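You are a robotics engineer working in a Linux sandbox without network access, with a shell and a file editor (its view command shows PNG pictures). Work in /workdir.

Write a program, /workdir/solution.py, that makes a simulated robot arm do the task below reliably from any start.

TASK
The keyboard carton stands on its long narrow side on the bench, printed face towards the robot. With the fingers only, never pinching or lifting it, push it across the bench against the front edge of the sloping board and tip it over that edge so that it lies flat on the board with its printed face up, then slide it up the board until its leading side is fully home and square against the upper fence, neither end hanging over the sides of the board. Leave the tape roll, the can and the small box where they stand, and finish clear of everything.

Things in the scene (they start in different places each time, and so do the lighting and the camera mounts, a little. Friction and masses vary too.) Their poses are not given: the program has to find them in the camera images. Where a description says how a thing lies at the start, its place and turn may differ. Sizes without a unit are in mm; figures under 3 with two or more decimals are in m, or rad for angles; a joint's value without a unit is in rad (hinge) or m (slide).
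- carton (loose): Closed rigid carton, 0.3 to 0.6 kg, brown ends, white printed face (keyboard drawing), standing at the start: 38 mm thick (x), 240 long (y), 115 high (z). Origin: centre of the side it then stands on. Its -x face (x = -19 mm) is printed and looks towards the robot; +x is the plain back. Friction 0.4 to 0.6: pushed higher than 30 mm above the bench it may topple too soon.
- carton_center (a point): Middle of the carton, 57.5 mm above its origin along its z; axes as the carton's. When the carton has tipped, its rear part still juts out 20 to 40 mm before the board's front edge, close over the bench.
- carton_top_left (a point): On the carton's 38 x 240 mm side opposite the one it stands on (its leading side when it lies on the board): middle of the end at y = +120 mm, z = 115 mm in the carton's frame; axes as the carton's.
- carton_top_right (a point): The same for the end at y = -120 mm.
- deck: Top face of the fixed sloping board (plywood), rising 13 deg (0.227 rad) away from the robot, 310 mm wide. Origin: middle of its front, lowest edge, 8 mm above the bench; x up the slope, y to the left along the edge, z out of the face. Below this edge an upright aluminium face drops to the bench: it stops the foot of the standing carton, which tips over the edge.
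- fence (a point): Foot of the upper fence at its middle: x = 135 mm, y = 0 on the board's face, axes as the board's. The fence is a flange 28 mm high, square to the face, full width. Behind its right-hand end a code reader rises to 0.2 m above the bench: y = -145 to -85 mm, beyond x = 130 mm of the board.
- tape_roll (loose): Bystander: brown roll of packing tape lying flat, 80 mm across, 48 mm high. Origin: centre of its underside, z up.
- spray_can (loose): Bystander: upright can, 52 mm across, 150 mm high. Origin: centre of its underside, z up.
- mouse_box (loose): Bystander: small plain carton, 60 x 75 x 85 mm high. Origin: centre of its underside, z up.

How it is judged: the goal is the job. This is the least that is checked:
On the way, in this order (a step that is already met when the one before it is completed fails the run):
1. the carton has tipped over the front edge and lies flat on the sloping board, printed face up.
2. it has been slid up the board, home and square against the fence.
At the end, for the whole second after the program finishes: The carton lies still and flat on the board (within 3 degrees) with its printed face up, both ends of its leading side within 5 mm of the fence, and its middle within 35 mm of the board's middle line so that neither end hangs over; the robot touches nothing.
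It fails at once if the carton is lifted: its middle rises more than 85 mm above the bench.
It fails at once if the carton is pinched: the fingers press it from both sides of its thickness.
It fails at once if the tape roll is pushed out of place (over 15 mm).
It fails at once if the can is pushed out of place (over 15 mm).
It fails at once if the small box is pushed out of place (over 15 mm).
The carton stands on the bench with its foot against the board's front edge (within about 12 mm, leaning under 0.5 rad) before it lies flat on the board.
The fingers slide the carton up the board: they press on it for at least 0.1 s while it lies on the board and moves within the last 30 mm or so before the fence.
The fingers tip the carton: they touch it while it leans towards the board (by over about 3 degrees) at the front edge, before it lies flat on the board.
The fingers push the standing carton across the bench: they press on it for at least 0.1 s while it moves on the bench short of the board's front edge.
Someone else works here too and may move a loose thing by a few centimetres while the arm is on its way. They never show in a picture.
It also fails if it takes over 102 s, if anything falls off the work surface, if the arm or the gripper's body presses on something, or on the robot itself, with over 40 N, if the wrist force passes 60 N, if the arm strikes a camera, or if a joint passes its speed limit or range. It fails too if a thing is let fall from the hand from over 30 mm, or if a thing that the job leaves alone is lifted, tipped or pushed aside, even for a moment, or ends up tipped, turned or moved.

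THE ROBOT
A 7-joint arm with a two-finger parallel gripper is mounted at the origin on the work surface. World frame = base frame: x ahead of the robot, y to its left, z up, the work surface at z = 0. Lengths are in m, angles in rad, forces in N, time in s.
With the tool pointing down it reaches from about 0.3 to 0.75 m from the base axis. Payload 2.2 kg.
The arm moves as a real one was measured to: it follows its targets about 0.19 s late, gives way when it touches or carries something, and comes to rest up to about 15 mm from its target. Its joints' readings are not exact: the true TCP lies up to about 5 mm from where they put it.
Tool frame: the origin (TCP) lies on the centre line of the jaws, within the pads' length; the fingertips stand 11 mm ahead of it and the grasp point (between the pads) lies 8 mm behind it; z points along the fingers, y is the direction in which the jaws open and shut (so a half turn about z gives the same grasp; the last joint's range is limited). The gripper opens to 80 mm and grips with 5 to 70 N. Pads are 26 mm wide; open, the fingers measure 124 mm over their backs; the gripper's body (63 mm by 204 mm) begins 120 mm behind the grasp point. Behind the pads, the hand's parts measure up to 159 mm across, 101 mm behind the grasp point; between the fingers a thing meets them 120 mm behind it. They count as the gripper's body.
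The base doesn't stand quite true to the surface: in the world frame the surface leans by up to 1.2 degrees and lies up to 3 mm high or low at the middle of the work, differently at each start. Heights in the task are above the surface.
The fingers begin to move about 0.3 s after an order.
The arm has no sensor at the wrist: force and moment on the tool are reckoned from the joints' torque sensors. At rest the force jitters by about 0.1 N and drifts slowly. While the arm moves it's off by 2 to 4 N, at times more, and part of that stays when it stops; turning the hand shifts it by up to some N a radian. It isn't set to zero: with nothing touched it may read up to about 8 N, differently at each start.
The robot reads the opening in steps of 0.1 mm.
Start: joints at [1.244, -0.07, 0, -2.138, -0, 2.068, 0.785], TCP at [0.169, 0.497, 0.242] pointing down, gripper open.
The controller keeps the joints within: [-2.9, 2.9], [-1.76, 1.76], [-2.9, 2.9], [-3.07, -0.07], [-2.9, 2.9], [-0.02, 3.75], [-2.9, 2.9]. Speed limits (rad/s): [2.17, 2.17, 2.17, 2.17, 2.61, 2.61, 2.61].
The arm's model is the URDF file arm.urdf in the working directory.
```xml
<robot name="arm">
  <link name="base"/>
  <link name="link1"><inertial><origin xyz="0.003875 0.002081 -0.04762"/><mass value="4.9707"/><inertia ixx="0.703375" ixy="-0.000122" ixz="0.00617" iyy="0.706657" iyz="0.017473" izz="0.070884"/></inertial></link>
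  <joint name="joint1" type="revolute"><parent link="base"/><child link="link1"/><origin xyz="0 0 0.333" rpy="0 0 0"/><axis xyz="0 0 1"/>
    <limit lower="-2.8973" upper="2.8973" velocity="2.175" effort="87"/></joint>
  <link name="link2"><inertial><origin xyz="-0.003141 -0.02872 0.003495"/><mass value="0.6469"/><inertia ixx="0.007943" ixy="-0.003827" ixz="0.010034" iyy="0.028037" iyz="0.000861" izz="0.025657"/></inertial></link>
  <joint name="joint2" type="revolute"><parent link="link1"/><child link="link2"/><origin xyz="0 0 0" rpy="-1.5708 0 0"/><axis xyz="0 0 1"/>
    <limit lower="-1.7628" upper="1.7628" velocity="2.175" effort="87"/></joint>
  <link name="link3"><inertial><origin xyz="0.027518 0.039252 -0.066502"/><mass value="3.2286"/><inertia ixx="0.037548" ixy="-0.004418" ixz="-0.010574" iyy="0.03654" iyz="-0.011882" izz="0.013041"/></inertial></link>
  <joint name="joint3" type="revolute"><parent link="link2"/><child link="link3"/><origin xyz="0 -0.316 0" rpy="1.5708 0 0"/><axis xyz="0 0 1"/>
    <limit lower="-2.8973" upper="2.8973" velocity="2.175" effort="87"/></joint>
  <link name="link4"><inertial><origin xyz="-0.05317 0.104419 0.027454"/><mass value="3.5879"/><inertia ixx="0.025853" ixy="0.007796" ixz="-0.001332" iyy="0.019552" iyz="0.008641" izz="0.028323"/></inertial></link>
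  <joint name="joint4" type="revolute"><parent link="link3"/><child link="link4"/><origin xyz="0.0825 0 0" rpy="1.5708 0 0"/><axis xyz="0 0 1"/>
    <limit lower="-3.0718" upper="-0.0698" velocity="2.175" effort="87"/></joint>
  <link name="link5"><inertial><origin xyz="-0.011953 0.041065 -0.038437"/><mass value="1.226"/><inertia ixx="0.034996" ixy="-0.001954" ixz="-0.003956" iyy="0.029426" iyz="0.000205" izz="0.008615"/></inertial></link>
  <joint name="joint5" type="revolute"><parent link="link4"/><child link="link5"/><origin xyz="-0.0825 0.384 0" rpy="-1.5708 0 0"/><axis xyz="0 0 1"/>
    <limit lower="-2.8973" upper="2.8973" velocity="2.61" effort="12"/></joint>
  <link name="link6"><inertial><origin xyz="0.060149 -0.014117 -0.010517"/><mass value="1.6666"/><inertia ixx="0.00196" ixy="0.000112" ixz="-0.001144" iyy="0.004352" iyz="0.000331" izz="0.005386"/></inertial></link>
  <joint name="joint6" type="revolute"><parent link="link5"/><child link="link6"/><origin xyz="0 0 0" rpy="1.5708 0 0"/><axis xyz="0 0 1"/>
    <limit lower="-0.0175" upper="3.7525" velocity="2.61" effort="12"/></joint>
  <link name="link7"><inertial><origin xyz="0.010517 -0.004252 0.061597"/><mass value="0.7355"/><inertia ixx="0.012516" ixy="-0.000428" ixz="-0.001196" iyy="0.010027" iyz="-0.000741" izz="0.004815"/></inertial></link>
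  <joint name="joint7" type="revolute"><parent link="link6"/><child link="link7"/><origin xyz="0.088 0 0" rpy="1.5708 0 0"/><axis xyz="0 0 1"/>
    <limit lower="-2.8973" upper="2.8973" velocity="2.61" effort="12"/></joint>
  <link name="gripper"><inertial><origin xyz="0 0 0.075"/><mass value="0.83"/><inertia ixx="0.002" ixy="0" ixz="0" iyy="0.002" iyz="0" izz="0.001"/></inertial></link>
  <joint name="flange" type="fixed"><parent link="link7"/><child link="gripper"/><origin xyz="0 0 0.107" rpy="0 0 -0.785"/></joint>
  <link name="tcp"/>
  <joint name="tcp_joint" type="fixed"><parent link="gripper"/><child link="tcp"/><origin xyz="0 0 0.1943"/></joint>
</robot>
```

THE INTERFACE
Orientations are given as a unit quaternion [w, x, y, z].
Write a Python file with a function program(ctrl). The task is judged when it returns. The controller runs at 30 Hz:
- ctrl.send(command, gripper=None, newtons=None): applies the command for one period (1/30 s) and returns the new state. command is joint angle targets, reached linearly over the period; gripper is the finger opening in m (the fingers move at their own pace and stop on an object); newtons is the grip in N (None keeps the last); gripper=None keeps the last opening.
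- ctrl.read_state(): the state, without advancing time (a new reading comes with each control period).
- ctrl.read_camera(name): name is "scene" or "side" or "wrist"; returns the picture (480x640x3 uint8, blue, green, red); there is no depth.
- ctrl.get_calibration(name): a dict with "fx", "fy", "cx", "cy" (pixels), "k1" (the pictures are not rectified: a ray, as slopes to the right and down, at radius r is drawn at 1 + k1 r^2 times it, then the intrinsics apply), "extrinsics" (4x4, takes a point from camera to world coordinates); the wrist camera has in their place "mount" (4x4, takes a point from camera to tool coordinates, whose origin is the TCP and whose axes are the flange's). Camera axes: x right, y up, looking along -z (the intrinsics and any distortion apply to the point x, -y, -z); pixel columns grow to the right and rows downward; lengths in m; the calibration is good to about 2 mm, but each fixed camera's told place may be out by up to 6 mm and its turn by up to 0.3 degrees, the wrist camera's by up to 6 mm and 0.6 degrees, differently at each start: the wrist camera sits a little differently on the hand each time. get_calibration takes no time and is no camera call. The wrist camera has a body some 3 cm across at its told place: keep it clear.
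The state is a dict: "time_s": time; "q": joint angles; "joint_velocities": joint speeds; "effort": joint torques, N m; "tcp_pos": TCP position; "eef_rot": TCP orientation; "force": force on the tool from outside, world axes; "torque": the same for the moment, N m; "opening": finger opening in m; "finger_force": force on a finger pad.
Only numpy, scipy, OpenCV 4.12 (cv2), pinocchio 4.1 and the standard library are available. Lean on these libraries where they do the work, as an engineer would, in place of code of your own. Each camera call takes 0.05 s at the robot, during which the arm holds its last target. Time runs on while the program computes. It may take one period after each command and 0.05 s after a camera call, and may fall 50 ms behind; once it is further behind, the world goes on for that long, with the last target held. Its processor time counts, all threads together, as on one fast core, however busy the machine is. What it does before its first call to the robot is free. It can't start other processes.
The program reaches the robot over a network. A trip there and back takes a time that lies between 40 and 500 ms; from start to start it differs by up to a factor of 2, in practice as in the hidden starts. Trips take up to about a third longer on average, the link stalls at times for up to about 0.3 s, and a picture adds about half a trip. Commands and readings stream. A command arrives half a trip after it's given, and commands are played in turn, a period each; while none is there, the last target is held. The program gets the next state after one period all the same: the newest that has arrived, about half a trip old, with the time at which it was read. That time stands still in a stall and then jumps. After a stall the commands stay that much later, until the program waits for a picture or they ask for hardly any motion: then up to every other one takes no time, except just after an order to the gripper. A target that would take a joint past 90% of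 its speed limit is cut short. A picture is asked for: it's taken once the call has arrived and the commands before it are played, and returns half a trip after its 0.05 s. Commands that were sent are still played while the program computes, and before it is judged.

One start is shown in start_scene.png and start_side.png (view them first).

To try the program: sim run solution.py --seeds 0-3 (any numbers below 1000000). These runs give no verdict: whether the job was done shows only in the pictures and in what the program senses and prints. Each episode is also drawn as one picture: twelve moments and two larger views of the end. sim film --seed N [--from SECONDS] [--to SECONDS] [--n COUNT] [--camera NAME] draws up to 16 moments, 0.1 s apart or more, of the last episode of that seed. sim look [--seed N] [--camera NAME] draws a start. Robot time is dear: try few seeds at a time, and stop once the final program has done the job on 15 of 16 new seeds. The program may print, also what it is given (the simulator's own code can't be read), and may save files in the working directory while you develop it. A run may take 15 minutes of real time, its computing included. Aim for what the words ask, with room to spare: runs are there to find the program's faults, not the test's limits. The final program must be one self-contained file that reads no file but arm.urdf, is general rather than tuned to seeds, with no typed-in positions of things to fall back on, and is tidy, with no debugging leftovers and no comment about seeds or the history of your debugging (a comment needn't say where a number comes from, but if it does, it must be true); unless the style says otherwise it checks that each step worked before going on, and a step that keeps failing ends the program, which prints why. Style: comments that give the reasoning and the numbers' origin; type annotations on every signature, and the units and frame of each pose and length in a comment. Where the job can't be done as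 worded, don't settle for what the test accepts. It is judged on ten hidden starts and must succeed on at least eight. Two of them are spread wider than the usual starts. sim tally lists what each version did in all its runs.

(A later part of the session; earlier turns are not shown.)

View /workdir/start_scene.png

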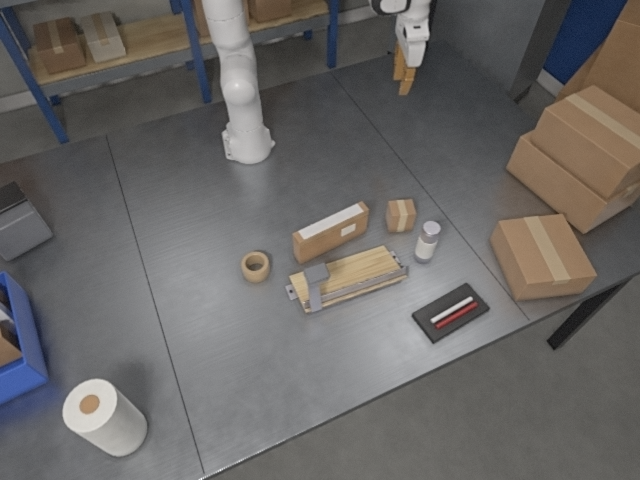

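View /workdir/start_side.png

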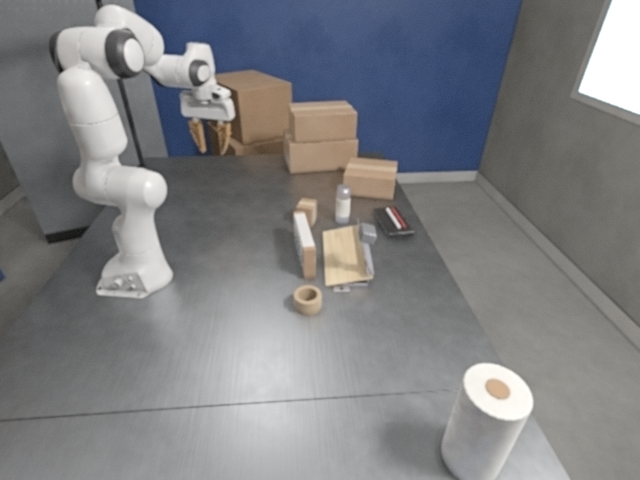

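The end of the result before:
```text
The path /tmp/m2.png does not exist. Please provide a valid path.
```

```bash
cd /workdir; ls data; mv data/c_473* data/c_00.pkl; sed -i "s|open('data/c_%.5f.pkl'%D\['cal'\]\['scene'\]\['fx'\],'wb')|open('data/c_%02d.pkl'%len(glob.glob('data/c_*')),'wb')|" dev/collect.py; for s in 1 4 5 6 7; do sim run dev/collect.py --seeds $s | head -1; done; ls data; python3 -c "
import pickle,glob,cv2,numpy as np,os
Ds=[pickle.load(open(f,'rb')) for f in sorted(glob.glob('data/c_*'))]
s=[D['shots'][2][1] for D in Ds]
c=[cv2.resize(D['shots'][1][1][170:350,220:420],(320,288),interpolation=cv2.INTER_CUBIC) for D in Ds]
cv2.imwrite('/tmp/m.png',np.vstack([np.hstack(s[i:i+3]) for i in (0,3)]+[np.hstack(c)]))
"
```

View /tmp/m.png

```text
c_473.40262.pkl
first.pkl
seed 1: ran (5.97 s)
seed 4: ran (5.97 s)
seed 5: ran (6.27 s)
seed 6: ran (6.2 s)
seed 7: ran (5.97 s)
c_00.pkl
c_01.pkl
c_02.pkl
c_03.pkl
c_04.pkl
c_05.pkl
first.pkl
```

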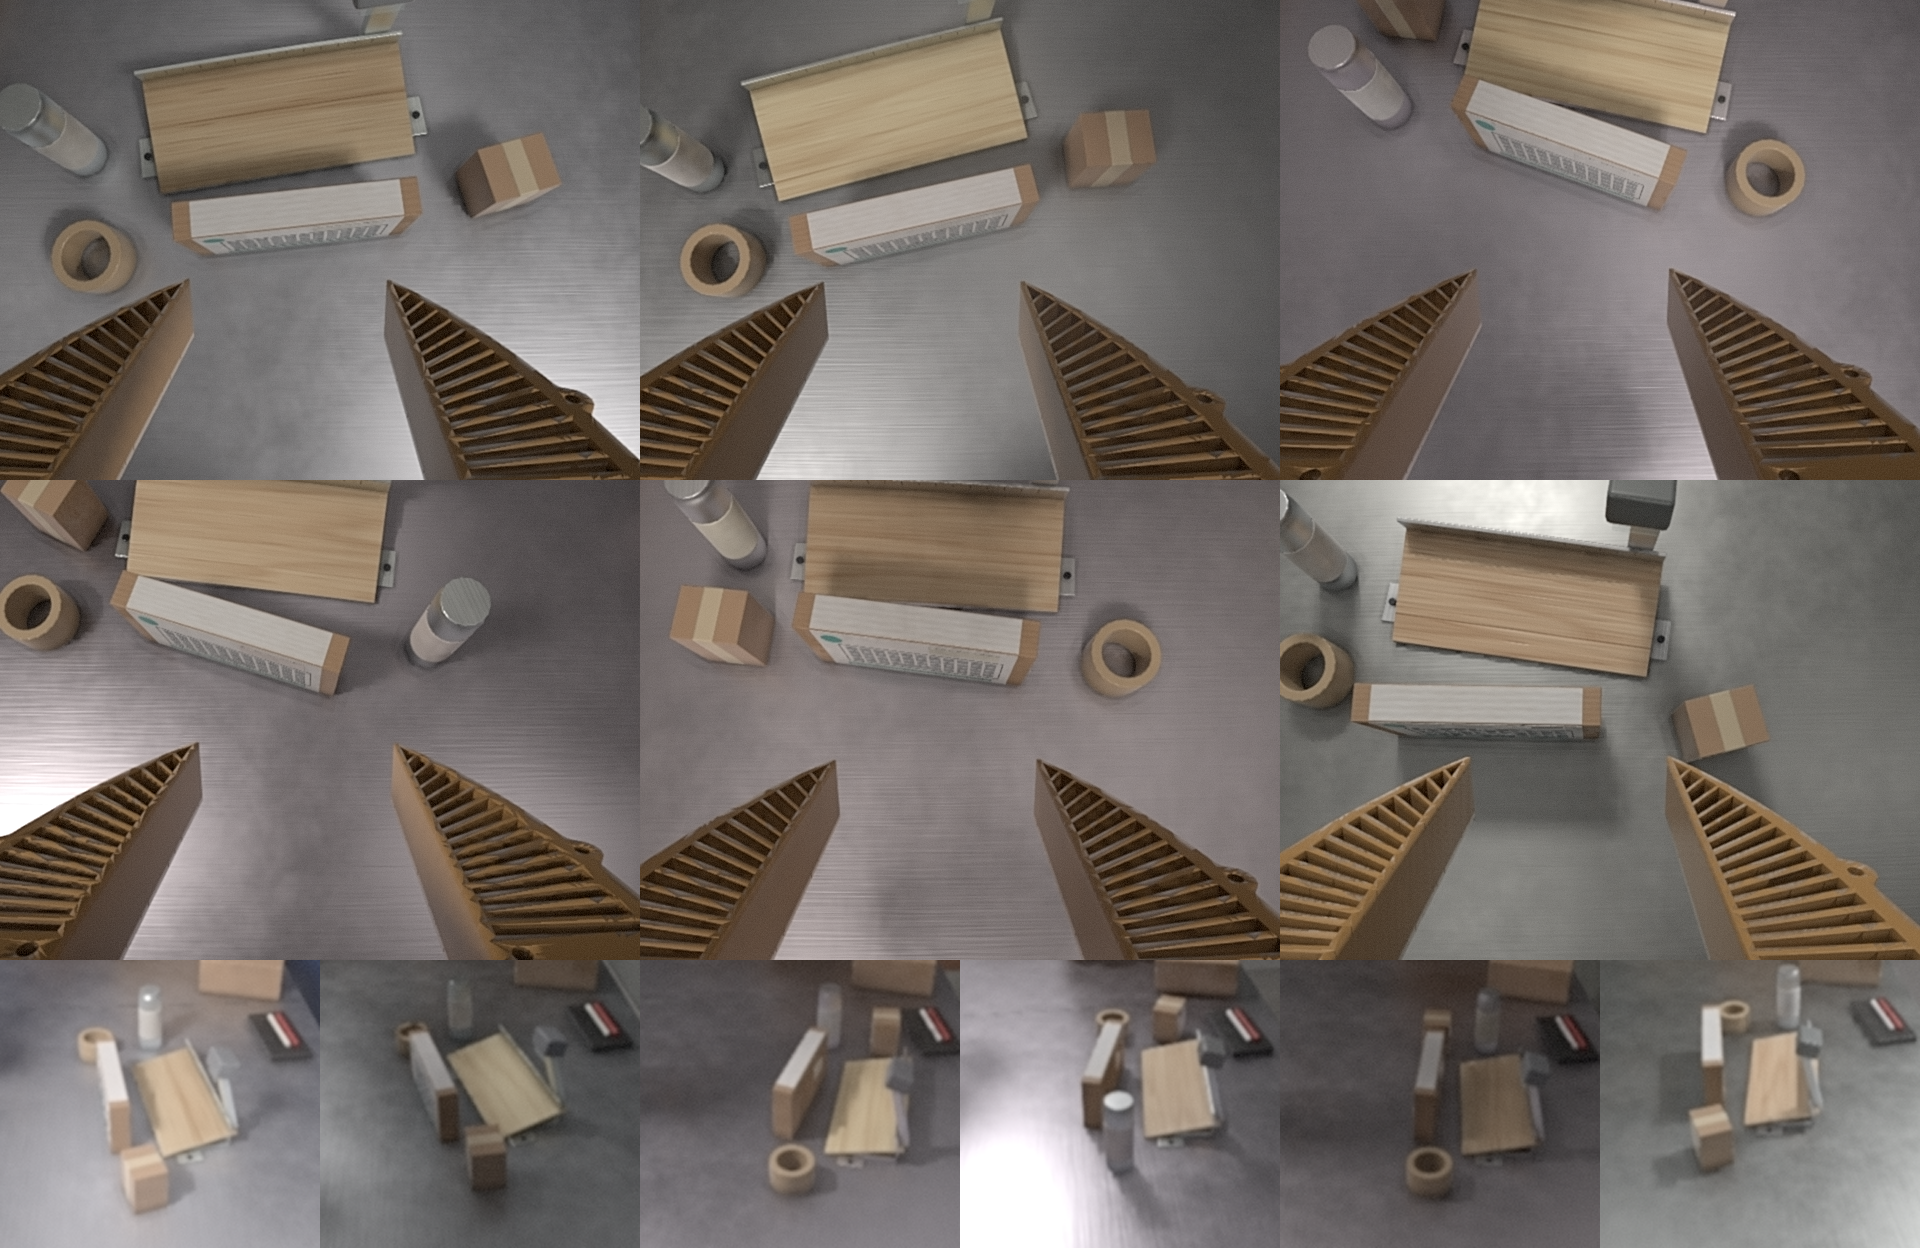

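```bash
cd /workdir; python3 -c "
import pickle,glob,cv2,numpy as np,os
Ds=[pickle.load(open(f,'rb')) for f in sorted(glob.glob('data/c_*'))]
def w(im):
    f=cv2.GaussianBlur(im.astype(np.float32),(0,0),.7); a=(f[...,2]+f[...,1])/2; x=(a-f[...,0])/(a+f[...,0]+10); x-=np.median(x); return np.clip(x*800+50,0,255).astype(np.uint8)
rows=[]
for k,sl in ((0,np.s_[150:370,210:480]),(1,np.s_[170:350,220:420]),(2,np.s_[:,:])):
    rows.append(np.hstack([cv2.resize(w(D['shots'][k][1])[sl],(320,270)) for D in Ds]))
z=np.hstack([cv2.resize(Ds[0]['shots'][2][1][120:270,130:450],None,fx=3,fy=3,interpolation=cv2.INTER_CUBIC),cv2.resize(Ds[0]['shots'][0][1][200:300,250:463],(960,450),interpolation=cv2.INTER_CUBIC)])
cv2.imwrite('/tmp/m.png',np.vstack([cv2.cvtColor(np.vstack(rows),8),z]))
"
```

View /tmp/m.png

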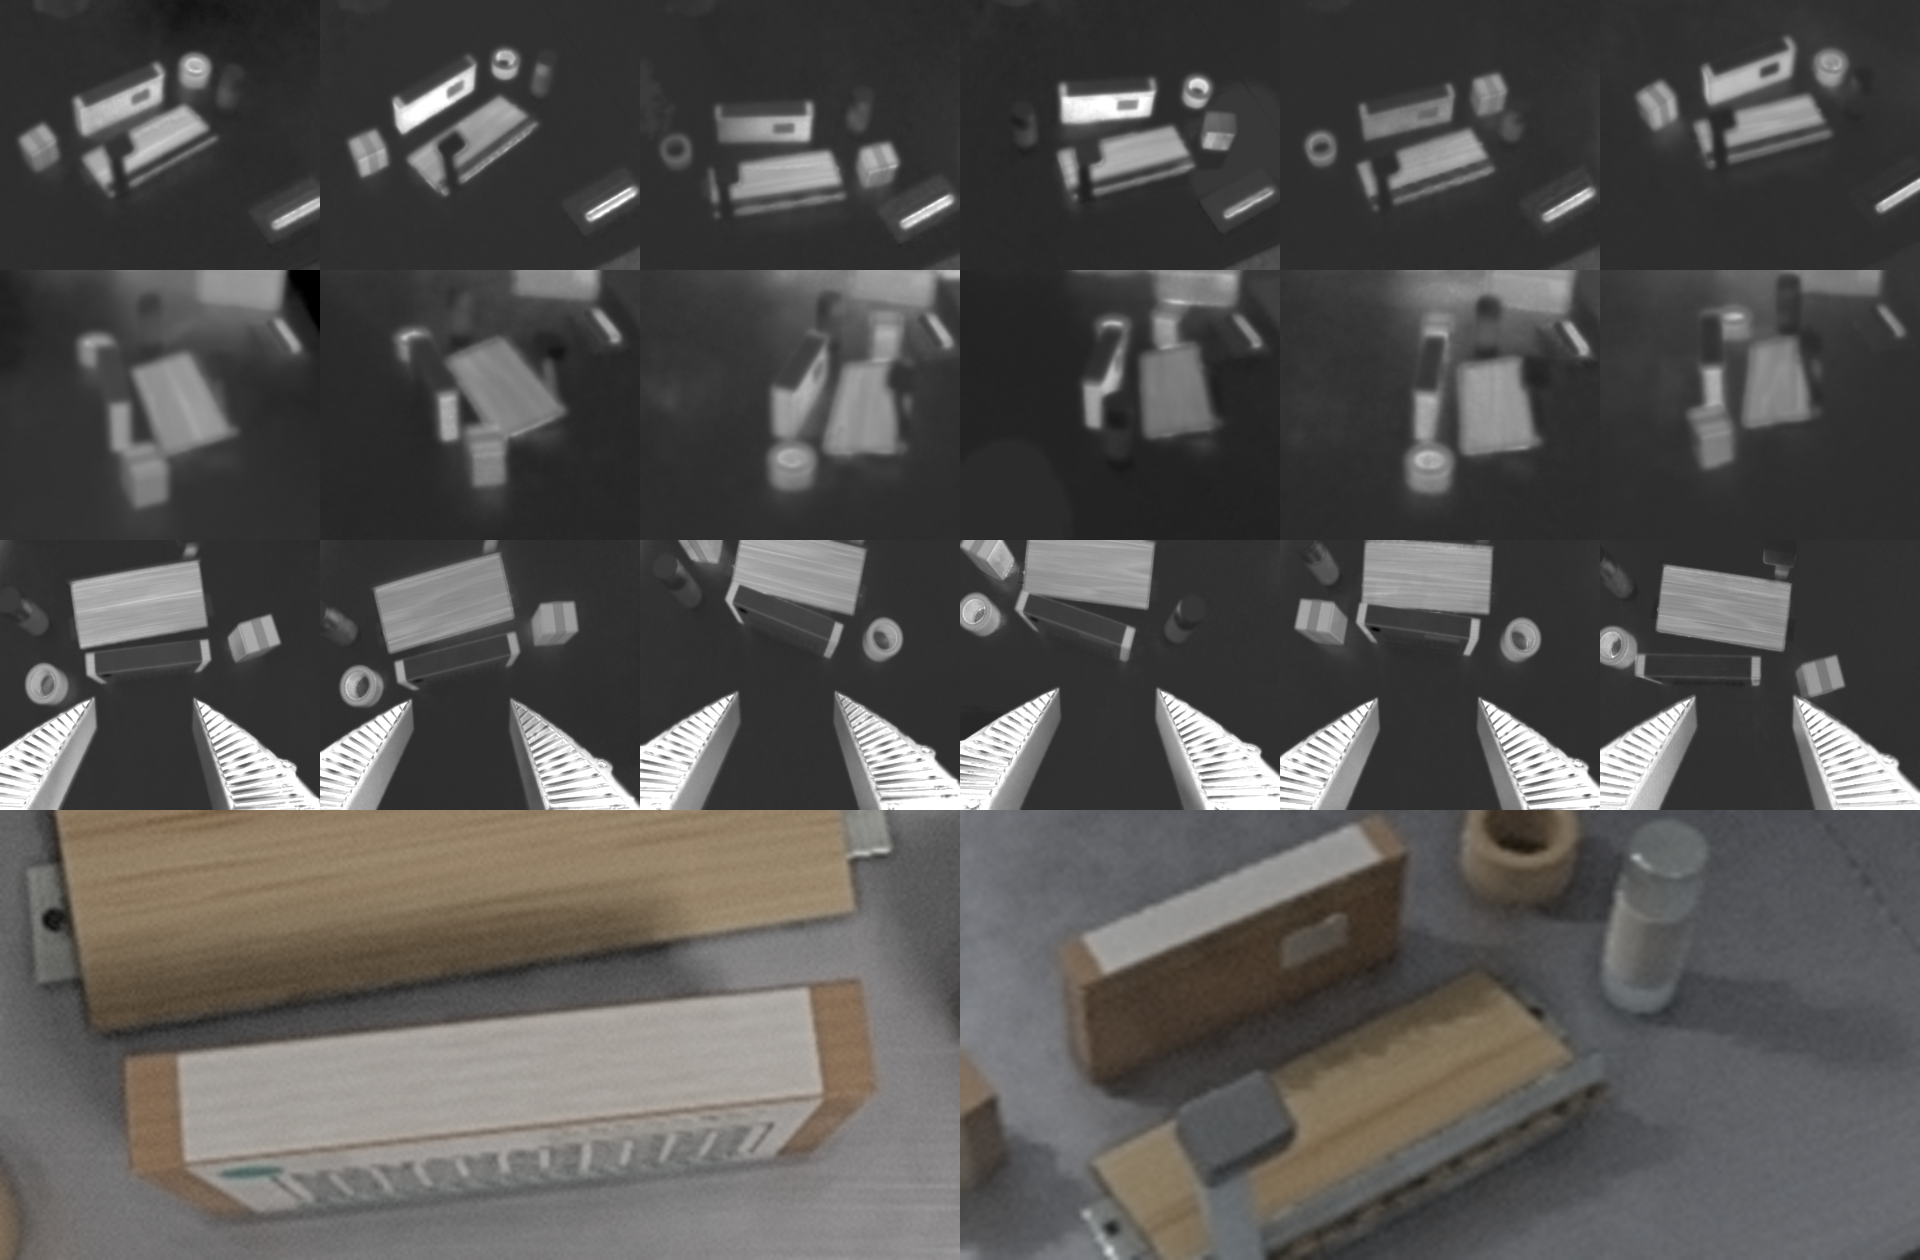

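```bash
cd /workdir; cat > dev/part1.py <<'E'
"""Push a standing carton to a sloping board, tip it onto the board and slide it home.

The open gripper is used as a two-pronged pusher: both fingertips bear on the same side of
the carton, so it is never pinched and it squares itself to the hand as it goes. Each step
is look, move, feel for the stop, look again.

Units are m, rad, N and s unless a comment says otherwise. Frames:
  world   the robot's base: x ahead, y left, z up.
  edge    on the bench under the middle of the board's front edge: x level and towards
          the fence, y left, z up.
  deck    the task's board frame: on the front edge, x up the slope, z out of the face.
  carton  the task's carton frame: printed face at -x, standing on z = 0.
  tool    at the TCP: z along the fingers, y across the jaws, x towards the wrist camera.
A "pose" is a 4x4 matrix; a "place" is (x, y, yaw) in the plane on which a thing rests.
"""
from dataclasses import dataclass
from typing import Any, Callable, Optional, Sequence

import cv2
import numpy as np
import pinocchio as pin
from scipy.ndimage import map_coordinates
from scipy.optimize import least_squares
from scipy.spatial.transform import Rotation

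Array = np.ndarray

# Sizes from the task text (m, rad).
THICK, LONG, HIGH = 0.038, 0.240, 0.115  # the carton along its x, y, z
SLOPE, EDGE_HEIGHT, BOARD_WIDTH = 0.227, 0.008, 0.310
FENCE_X, FENCE_HEIGHT = 0.135, 0.028  # deck frame
OPENING = 0.080
# Half length of the carton's white print, measured in wrist pictures against its 240 mm (m).
PRINT_HALF = 0.104


class StepFailed(Exception):
    """A step could not be done; the message says why."""


# --------------------------------------------------------------------------- geometry

def make_pose(xyz: Sequence[float], yaw: float = 0.0, pitch: float = 0.0,
              roll: float = 0.0) -> Array:
    """Pose from a position (m) and turns about z, y, x (rad), in the parent's frame."""
    pose = np.eye(4)
    pose[:3, :3] = pin.rpy.rpyToMatrix(float(roll), float(pitch), float(yaw))
    pose[:3, 3] = xyz
    return pose


def place_pose(place: Array) -> Array:
    """Pose of a place (x, y in m, yaw in rad) in the frame of its plane."""
    return make_pose((place[0], place[1], 0.0), place[2])


def apply(pose: Array, points: Array) -> Array:
    """Take points (..., 3; m) from a pose's own frame to its parent's."""
    return np.asarray(points) @ pose[:3, :3].T + pose[:3, 3]


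DECK = make_pose((0.0, 0.0, EDGE_HEIGHT), pitch=-SLOPE)  # deck frame in the edge frame
ON_ITS_BACK = make_pose((0.0, 0.0, THICK / 2), pitch=np.pi / 2)  # lying carton in its place


def carton_pose(board: Array, place: Array, lying: bool) -> Array:
    """World pose of the carton. `board` is the place of the edge frame in the world;
    `place` is that of the carton's origin, in the deck frame if lying, else the edge frame."""
    if lying:
        return place_pose(board) @ DECK @ place_pose(place) @ ON_ITS_BACK
    return place_pose(board) @ place_pose(place)


def grid(*axes: Sequence[float]) -> Array:
    """Every combination of the given values, one to a row."""
    return np.stack(np.meshgrid(*axes, indexing="ij"), -1).reshape(-1, len(axes))


# ----------------------------------------------------------------------------- vision
# Plywood and cardboard are "warm" (more yellow than blue); the bench, the metal and the
# print are not. As a ratio this hardly changes with shadow, glare or exposure, so things
# are modelled as warm and cold faces and fitted to the warmth of the pictures.

COLD, WARM, HIDDEN = 0, 1, 2
# In sample pictures warm faces lay 0.1 to 0.25 above the bench: split at about half of that.
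WARM_LEVEL = 0.07


@dataclass
class Face:
    """A rectangle of one colour, in the frame of the thing it belongs to."""
    corners: Array  # (4, 3) m
    normal: Array  # outward unit vector
    colour: int

    def faces(self, pose: Array, eye: Array) -> bool:
        """Whether a camera at `eye` (world, m) sees it on a thing at the world pose."""
        return bool(pose[:3, :3] @ self.normal @ (eye - apply(pose, self.corners[0])) > 0)

    def inside(self, pitch: float) -> tuple[Array, float]:
        """Points about `pitch` (m) apart over the face, and the area (m^2) of each."""
        u, v = self.corners[1] - self.corners[0], self.corners[3] - self.corners[0]
        counts = [max(1, round(np.linalg.norm(side) / pitch)) for side in (u, v)]
        shares = grid(*[(np.arange(n) + 0.5) / n for n in counts])
        area = float(np.linalg.norm(np.cross(u, v))) / len(shares)
        return self.corners[0] + shares @ np.array([u, v]), area

    def outline(self, pitch: float) -> tuple[Array, Array]:
        """Points about `pitch` (m) apart round the face, and the unit tangent at each."""
        points, tangents = [], []
        for start, end in zip(self.corners, np.roll(self.corners, -1, 0)):
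            length = np.linalg.norm(end - start)
            count = max(1, round(length / pitch))
            points.append(start + np.outer((np.arange(count) + 0.5) / count, end - start))
            tangents.append(np.tile((end - start) / length, (count, 1)))
        return np.vstack(points), np.vstack(tangents)


def rectangle(normal: Sequence[int], low: Sequence[float], high: Sequence[float],
              colour: int) -> Face:
    """An axis-aligned face between two opposite corners (m, its thing's frame)."""
    first, second = np.flatnonzero(np.array(normal) == 0)
    corners = np.array([low, low, high, low], float)
    corners[1, first], corners[3, second] = high[first], high[second]
    return Face(corners, np.array(normal, float), colour)


def carton_faces() -> list[Face]:
    """The carton in its own frame: brown, with a white band over front and narrow sides."""
    x, y = THICK / 2, LONG / 2
    faces = [rectangle((1, 0, 0), (x, -y, 0), (x, y, HIGH), WARM)]
    faces += [rectangle((0, s, 0), (-x, s * y, 0), (x, s * y, HIGH), WARM) for s in (-1, 1)]
    for y0, y1, colour in ((-y, -PRINT_HALF, WARM), (-PRINT_HALF, PRINT_HALF, COLD),
                           (PRINT_HALF, y, WARM)):
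        faces += [rectangle((-1, 0, 0), (-x, y0, 0), (-x, y1, HIGH), colour),
                  rectangle((0, 0, 1), (-x, y0, HIGH), (x, y1, HIGH), colour),
                  rectangle((0, 0, -1), (-x, y0, 0), (x, y1, 0), colour)]
    return faces


CARTON_FACES = carton_faces()
# Deck frame. The fence is metal, but its face mirrors the plywood and so looks warm.
BOARD_FACES = [
    rectangle((0, 0, 1), (0, -BOARD_WIDTH / 2, 0), (FENCE_X, BOARD_WIDTH / 2, 0), WARM),
    rectangle((-1, 0, 0), (FENCE_X, -BOARD_WIDTH / 2, 0),
              (FENCE_X, BOARD_WIDTH / 2, FENCE_HEIGHT), WARM)]
# Corners (m) of what may block the view: the task's sizes where it gives them, with a margin.
READER_HULL = grid((0.115, 0.20), (-0.155, -0.075), (0.03, 0.21))  # edge frame
FENCE_BACK_HULL = grid((FENCE_X, 0.17), (-0.165, 0.165), (0.0, 0.033))  # deck frame
FINGER_HULLS = [np.vstack([grid((-0.02, 0.022), (s * 0.03, s * 0.052), (0.018,)),
                           grid((-0.02, 0.022), (s * 0.03, s * 0.078), (-0.09,))])
                for s in (-1, 1)]  # tool frame
BODY_HULL = grid((-0.04, 0.10), (-0.11, 0.11), (-0.30, -0.09))  # tool frame


class View:
    """One picture, reduced to warmth, with the geometry of the camera that took it."""

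    def __init__(self, name: str, image: Array, calibration: dict, hand: Array) -> None:
        """`hand` is the tool's world pose when the picture was taken."""
        self.name, self.lens, self.hand = name, calibration, hand
        self.told = hand @ calibration["mount"] if name == "wrist" else calibration["extrinsics"]
        self.eye = self.told[:3, 3]  # world, m
        self.to_camera = np.linalg.inv(self.told)
        blue, green, red = cv2.split(cv2.GaussianBlur(image.astype(np.float32), (0, 0), 0.7))
        yellow = (red + green) / 2
        self.light = yellow + blue + 10  # the 10 grey levels keep noise down in the dark
        ratio = (yellow - blue) / self.light
        # Grey things fill well over a quarter of any picture: they give the lamp's tint.
        self.warmth = ratio - np.percentile(ratio[::4, ::4], 25)

    def correct(self, trim: Array, centre: Array) -> None:
        """Allow for calibration error and the bench's lean: the scene appears shifted by
        trim[:3] (m) and turned by trim[3:] (rad) about `centre` (m), all in the world."""
        change = np.eye(4)
        change[:3, :3] = pin.exp3(trim[3:])
        change[:3, 3] = centre + trim[:3] - change[:3, :3] @ centre
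        self.to_camera = np.linalg.inv(self.told) @ change

    def project(self, points: Array) -> Array:
        """Pixels (column, row) of world points (m)."""
        seen = apply(self.to_camera, points)
        slopes = seen[..., :2] * (1, -1) / np.maximum(-seen[..., 2:], 0.01)
        # Far outside the picture the distortion would fold rays back in: cap it there.
        slopes *= 1 + self.lens["k1"] * np.minimum((slopes ** 2).sum(-1, keepdims=True), 2.0)
        return slopes * (self.lens["fx"], self.lens["fy"]) + (self.lens["cx"], self.lens["cy"])

    def scale(self, points: Array) -> Array:
        """Pixels per m at world points (m)."""
        return self.lens["fx"] / np.linalg.norm(points - self.eye, axis=-1)

    def expect(self, board: Optional[Array], carton: Optional[Array]) -> Array:
        """Draw the COLD / WARM / HIDDEN map for a board's place and a carton's pose (world)."""
        shapes = []
        if board is not None:
            deck = place_pose(board) @ DECK
            shapes += [(apply(deck, f.corners), f.colour)
                       for f in BOARD_FACES if f.faces(deck, self.eye)]
        if carton is not None:
            shapes += [(apply(carton, f.corners), f.colour)
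                       for f in CARTON_FACES if f.faces(carton, self.eye)]
        if board is not None:
            shapes.append((apply(place_pose(board), READER_HULL), HIDDEN))
            if not BOARD_FACES[1].faces(deck, self.eye):
                shapes.append((apply(deck, FENCE_BACK_HULL), HIDDEN))
        hulls = FINGER_HULLS if self.name == "wrist" else FINGER_HULLS + [BODY_HULL]
        shapes += [(apply(self.hand, hull), HIDDEN) for hull in hulls]
        canvas = np.full(self.warmth.shape, COLD, np.uint8)
        for corners, colour in shapes:
            sixteenths = np.round(self.project(corners) * 16).astype(np.int32)
            cv2.fillConvexPoly(canvas, cv2.convexHull(sixteenths), colour, shift=4)
        return canvas


def sample(image: Array, pixels: Array, outside: float = 0.0, order: int = 0) -> Array:
    """Values of an image at pixels (..., 2): nearest (order 0) or bilinear (order 1)."""
    return map_coordinates(image, (pixels[..., 1], pixels[..., 0]), order=order, cval=outside)


def best_pose(views: Sequence[View], faces: Sequence[Face], poses: Array,
              board: Optional[Array]) -> int:
    """Index of the world pose at which a thing explains most of the pictures, over and
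    above what the bench and the board (its world place, if known) explain already."""
    gain = np.zeros(len(poses))
    for view in views:
        behind = view.expect(board, None)
        evidence = np.clip(2 * (view.warmth / WARM_LEVEL - 1), -1, 1) * (behind != HIDDEN)
        reward = {WARM: evidence * (behind == COLD), COLD: -evidence * (behind == WARM)}
        for face in faces:
            local, area = face.inside(0.018)
            points = np.einsum("nij,kj->nki", poses[:, :3, :3], local) + poses[:, None, :3, 3]
            sight = view.eye - points.mean(1)
            facing = (poses[:, :3, :3] @ face.normal * sight).sum(1) / np.linalg.norm(sight, axis=1)
            shown = facing > 0
            if shown.any():
                found = sample(reward[face.colour], view.project(points[shown])).sum(1)
                gain[shown] += area * facing[shown] * found
    return int(np.argmax(gain))


@dataclass
class Edges:
    """Outline points of one thing that should show in one view, and where they were found."""
    view: View
    points: Array  # m, in the thing's frame
    normals: Array  # unit vectors in the picture, from cold to warm
    pixels: Array  # where each edge was found
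    expected: int  # how many were looked for

    def misses(self, pose: Array) -> Array:
        """Distance (pixels) of each edge from where the thing's world pose would put it."""
        return ((self.view.project(apply(pose, self.points)) - self.pixels) * self.normals).sum(1)


def find_edges(view: View, expected: Array, faces: Sequence[Face], pose: Array,
               reach: float) -> Edges:
    """Search within `reach` (m) across the outlines of a thing at the world pose for the
    steps from cold to warm which the `expected` map predicts."""
    outlines = [face.outline(0.006) for face in faces if face.faces(pose, view.eye)]
    points, tangents = (np.vstack(part) for part in zip(*outlines))
    pixels = view.project(apply(pose, points))
    along = view.project(apply(pose, points + 1e-3 * tangents)) - pixels
    normals = along[:, ::-1] * (1, -1) / (np.linalg.norm(along, axis=1, keepdims=True) + 1e-9)
    # Only edges with 3 pixels of a different, known colour on either side can be measured.
    sides = np.array([sample(expected, pixels + d * normals, HIDDEN) for d in (-3, -1.5, 1.5, 3)])
    usable = (sides[0] == sides[1]) & (sides[2] == sides[3]) & (sides[0] + sides[3] == COLD + WARM)
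    normals[sides[0] == WARM] *= -1
    points, pixels, normals = points[usable], pixels[usable], normals[usable]

    span = max(3, round(reach * view.scale(pose[:3, 3])))
    offsets = np.arange(-span - 2, span + 3)
    rays = pixels[:, None] + offsets[:, None] * normals[:, None]
    warmth, light = sample(view.warmth, rays, np.nan, 1), sample(view.light, rays, np.nan, 1)
    rise = np.nan_to_num(warmth[:, 4:] - warmth[:, :-4])
    # Of two like steps take the nearer.
    best = np.argmax(rise * (1 - 0.4 * np.abs(offsets[2:-2]) / span), axis=1)
    rows = np.arange(len(points))
    found = rise[rows, best] > 0.6 * WARM_LEVEL
    # Blur mixes colours linearly but not their ratio, so the step is centred on the
    # difference of yellow and blue, after making its cold side zero.
    window = (rows[found, None], best[found, None] + np.arange(5))
    excess = (warmth[window] - warmth[window][:, :1]) * light[window]
    warm_share = np.clip(excess / excess[:, -1:], 0, 1).sum(1)
    shift = offsets[best[found] + 4] + 0.5 - warm_share
    return Edges(view, points[found], normals[found],
                 pixels[found] + shift[:, None] * normals[found], len(points))


class Tracker:
    """Keeps the board's place and the cameras' corrections, and finds the carton."""

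    # Likely size of each camera's trim (3 x m, 3 x rad), from the task's bounds on the
    # calibration and the bench's lean; a fixed camera's turn acts over more than 1 m.
    TRIM_SPREAD = {"wrist": np.repeat((0.004, 0.010), 3), "scene": np.repeat((0.006, 0.010), 3),
                   "side": np.repeat((0.006, 0.010), 3)}

    def __init__(self, views: Sequence[View]) -> None:
        """Find the board roughly, anywhere in the arm's reach ahead of it."""
        self.trims = {name: np.zeros(6) for name in self.TRIM_SPREAD}
        places = grid(np.arange(0.35, 0.76, 0.02), np.arange(-0.36, 0.37, 0.03),
                      np.arange(-0.75, 0.76, 0.15))
        for step in ((0.007, 0.01, 0.05), (0.003, 0.004, 0.015), (0, 0, 0)):
            poses = np.array([place_pose(place) @ DECK for place in places])
            self.board = places[best_pose(views, BOARD_FACES[:1], poses, None)]  # world place
            places = self.board + grid(*[range(-3, 4)] * 3) * step
        self.centre = np.array([self.board[0], self.board[1], 0.0])  # of the trims; world, m

    def search(self, views: Sequence[View], lying: bool) -> Array:
        """Rough place of the carton: lying on the board, or standing anywhere before it."""
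        reach = np.arange(-0.07, 0.031, 0.01) if lying else np.arange(-0.25, -0.009, 0.012)
        places = grid(reach, np.arange(-0.12, 0.121, 0.012), np.arange(-0.5, 0.51, 0.1))
        for _ in range(2):
            poses = np.array([carton_pose(self.board, place, lying) for place in places])
            best = places[best_pose(views, CARTON_FACES, poses, self.board)]
            places = best + grid(*[range(-3, 4)] * 3) * (0.004, 0.004, 0.03)
        return best

    def locate(self, views: Sequence[View], lying: bool, survey: bool) -> tuple[Array, float, float]:
        """The carton's place (deck frame if lying, else edge frame) and the shares of its
        and the board's expected edges that agree with the pictures. A survey also fits the
        board and all trims; else only the wrist's trim, which changes with the arm's pose."""
        for view in views:
            view.correct(self.trims[view.name], self.centre)
        place = self.search(views, lying)
        free = [view for view in views if survey or view.name == "wrist"]
        spread = np.ravel([self.TRIM_SPREAD[view.name] for view in free])
        values = np.concatenate([self.trims[view.name] for view in free] + [place]
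                                + ([self.board] if survey else []))

        def adopt(values: Array) -> tuple[Array, Array, Array]:
            """Take on trial values; returns the carton's place and world pose and the deck's."""
            for i, view in enumerate(free):
                self.trims[view.name] = values[6 * i:6 * i + 6]
                view.correct(self.trims[view.name], self.centre)
            if survey:
                self.board = values[-3:]
            place = values[len(spread):len(spread) + 3]
            return place, carton_pose(self.board, place, lying), place_pose(self.board) @ DECK

        def residuals(values: Array, on_carton: list[Edges], on_board: list[Edges]) -> Array:
            """Edge misses under a Cauchy loss (pixels), and the trims against their spread."""
            _, carton, deck = adopt(values)
            misses = np.concatenate([edges.misses(carton) for edges in on_carton]
                                    + [edges.misses(deck) for edges in on_board])
            # Neighbouring edge points share their errors, so the priors count threefold.
            return np.concatenate([np.sign(misses) * np.sqrt(np.log1p(misses ** 2)),
                                   3 * values[:len(spread)] / spread])

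        place, carton, deck = adopt(values)
        for reach in (0.016, 0.010, 0.005, 0.003):
            on_carton, on_board = [], []
            for view in views:
                expected = view.expect(self.board, carton)
                on_carton.append(find_edges(view, expected, CARTON_FACES, carton, reach))
                on_board.append(find_edges(view, expected, BOARD_FACES, deck, reach))
            values = least_squares(residuals, values, x_scale=0.01, ftol=1e-3, max_nfev=15,
                                   args=(on_carton, on_board)).x
            place, carton, deck = adopt(values)
        return place, agreement(on_carton, carton), agreement(on_board, deck)


def agreement(found: Sequence[Edges], pose: Array) -> float:
    """Share of the expected edges found within 3 mm of a thing at the world pose."""
    close = sum(np.sum(np.abs(edges.misses(pose)) < 0.003 * edges.view.scale(pose[:3, 3]))
                for edges in found)
    return float(close / max(1, sum(edges.expected for edges in found)))


def tool_pose(state: dict) -> Array:
    """World pose of the tool in a state of the robot."""
    pose = make_pose(state["tcp_pos"])
    pose[:3, :3] = Rotation.from_quat(np.roll(state["eef_rot"], -1)).as_matrix()
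    return pose
E
cat > dev/vis.py <<'E'
import sys,pickle,glob,time; sys.path.insert(0,'dev')
from part1 import *
np.set_printoptions(precision=1,suppress=True,linewidth=170)
def draw(im,v,T,place,lying,size=(480,360)):
    k=3; o=cv2.resize(im,None,fx=k,fy=k,interpolation=cv2.INTER_CUBIC)
    for faces,pose,c in((BOARD_FACES,place_pose(T.board)@DECK,(0,255,0)),(CARTON_FACES,carton_pose(T.board,place,lying),(0,0,255))):
        for f in faces:
            if f.faces(pose,v.eye):
                for p in v.project(apply(pose,f.outline(.008)[0])): cv2.circle(o,tuple(np.round((p+.5)*k-.5).astype(int).tolist()),3 if v.name=='wrist' else 1,c,-1)
    if v.name!='wrist':
        c=(v.project(T.centre+[0,0,.03])*k).astype(int); o=o[c[1]-180:c[1]+180,c[0]-240:c[0]+240]
    return cv2.resize(o,size,interpolation=cv2.INTER_AREA)
if __name__=='__main__':
  out=[]
  for f in sorted(glob.glob('data/c_*'))+['data/first.pkl']:
    D=pickle.load(open(f,'rb')); t=time.process_time()
    V=[View(n,im,D['cal'][n],tool_pose(s)) for n,im,s in D['shots'][:3]]
    T=Tracker(V[:2]); print(f,'coarse',T.board*1e3,time.process_time()-t)
    p,a,b=T.locate(V[:2],False,True); print('  fixed',T.board*1e3,p*1e3,'%.2f %.2f'%(a,b),time.process_time()-t)
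    p,a,b=T.locate([V[0],V[2]],False,True); print('  wrist',T.board*1e3,p*1e3,'%.2f %.2f'%(a,b),time.process_time()-t,T.trims['wrist']*1e3,T.trims['scene']*1e3)
    out+=[draw(D['shots'][i][1],V[i],T,p,False) for i in (0,2)]
    p,a,b=T.locate([V[0]],False,False); print('  scene',T.board*1e3,p*1e3,'%.2f %.2f'%(a,b),time.process_time()-t)
    p,a,b=T.locate([V[0],V[2]],True,False); print('  lying?',p*1e3,'%.2f %.2f'%(a,b))
  out+=[out[0]*0]*2
  cv2.imwrite('/tmp/m.png',np.vstack([np.hstack(out[i:i+4]) for i in range(0,16,4)]))
E
OMP_NUM_THREADS=1 OPENBLAS_NUM_THREADS=1 python3 dev/vis.py
```

View /tmp/m.png

```text
data/c_00.pkl coarse [519.   6. 200.] 0.548066334
  fixed [523.   11.1 170. ] [-65.9   1.6 -61.5] 0.91 0.86 1.153905656
  wrist [525.   11.3 156.8] [-67.2  -1.8 -58.6] 0.99 0.98 1.7741178100000001 [-1.2 -1.7  1.7 -1.6 -3.1 -1.1] [ 2.6  3.7 -2.1 -0.2 -0.   1.1]
  scene [525.   11.3 156.8] [-67.4  -1.4 -52. ] 0.99 1.00 2.077742945
  lying? [-113.5 -146.1  -49.2] 0.15 0.97
data/c_01.pkl coarse [533.  36. 250.] 0.48451637599999975
  fixed [527.1  40.8 255.9] [-75.5   2.2 -13.7] 0.83 0.81 1.069605546
  wrist [527.   39.3 250.2] [-74.6   0.8 -19.9] 0.86 0.97 1.666614134 [-0.5 -1.6  5.5  0.4 -1.4  0.7] [ 1.1  3.6 -1.5 -2.2  2.2 -0.7]
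  scene [527.   39.3 250.2] [-74.8   1.5 -19.3] 0.88 0.97 1.9778166159999997
  lying? [-108.8 -127.9    0.8] 0.11 0.98
data/c_02.pkl coarse [ 590.    4. -185.] 0.48404273500000006
  fixed [ 593.1    1.8 -232.8] [ -70.    -1.4 -134.4] 0.87 0.78 1.0664244209999998
  wrist [ 605.8   -5.6 -234.6] [ -72.1   -1.9 -134. ] 0.94 0.99 1.6453511919999997 [ 4.2 -3.1 -0.7 -5.8 -1.1  0.1] [-9.5  7.   6.5 -0.5 -0.8 -0.1]
  scene [ 605.8   -5.6 -234.6] [ -72.8   -1.7 -134.3] 0.90 0.98 1.9451014009999996
  lying? [ -40.4 -118.  -744.4] 0.12 0.93
data/c_03.pkl coarse [ 593.   62. -105.] 0.4582629850000002
  fixed [ 592.3   64.9 -112.9] [ -81.1   -0.  -171.1] 0.83 0.76 1.0830347059999994
  wrist [ 603.4   58.6 -123. ] [ -81.2   -2.3 -188.2] 0.96 0.88 1.7365272520000001 [ 3.3 -2.5  1.4 -2.  -1.2 -4.9] [-7.6  5.6  3.6  3.  -1.8  4.9]
  scene [ 603.4   58.6 -123. ] [ -81.7   -2.2 -170.6] 0.99 1.00 2.0527262880000006
  lying? [-70.  122.4 690.1] 0.15 0.94
data/c_04.pkl coarse [583.  20. -50.] 0.4439040829999996
  fixed [582.2  18.1 -64.4] [-66.3   6.5 -64. ] 0.80 0.72 1.0147334220000008
  wrist [585.1  10.  -65.8] [-66.4   6.  -72.4] 0.94 0.97 1.6055280009999997 [ 1.1 -3.2  4.3 -3.1 -1.7 -0.7] [-2.5  7.3  1.5  0.4 -0.1  0.7]
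  scene [585.1  10.  -65.8] [-66.7   6.2 -69.1] 0.87 0.95 1.927466677
  lying? [-112.2 -125.3 -192.8] 0.12 0.95
data/c_05.pkl coarse [ 501.   80. -135.] 0.4676719499999997
  fixed [ 505.    78.8 -139.9] [-74.5  16.5 124.5] 0.88 0.77 1.0362877039999994
  wrist [ 513.8   73.3 -154.4] [-76.2  13.1 126.2] 0.97 0.96 1.6290570559999988 [ 1.7 -3.3  4.5 -0.8 -4.7 -2.5] [-3.9  7.4  5.2  1.2 -1.7  2.5]
  scene [ 513.8   73.3 -154.4] [-76.3  14.  135.3] 0.97 0.95 1.9427902770000003
  lying? [-105.5 -118.8 -221.6] 0.06 0.96
data/first.pkl coarse [ 483.   -2. -295.] 0.4820266120000003
  fixed [ 490.7  -10.6 -266.8] [-67.3  15.7 104. ] 0.87 0.76 1.0664849509999996
  wrist [ 497.4  -15.5 -265.5] [-69.2  14.4  94.5] 0.98 0.99 1.6806168659999994 [ 2.9 -2.5  7.8 -1.4 -8.5  0. ] [-6.6  5.7  5.6  0.5 -1.3 -0. ]
  scene [ 497.4  -15.5 -265.5] [-70.7  14.9  95. ] 0.97 1.00 2.0096666910000014
  lying? [  239.   -191.1 -2107. ] 0.00 0.99
```

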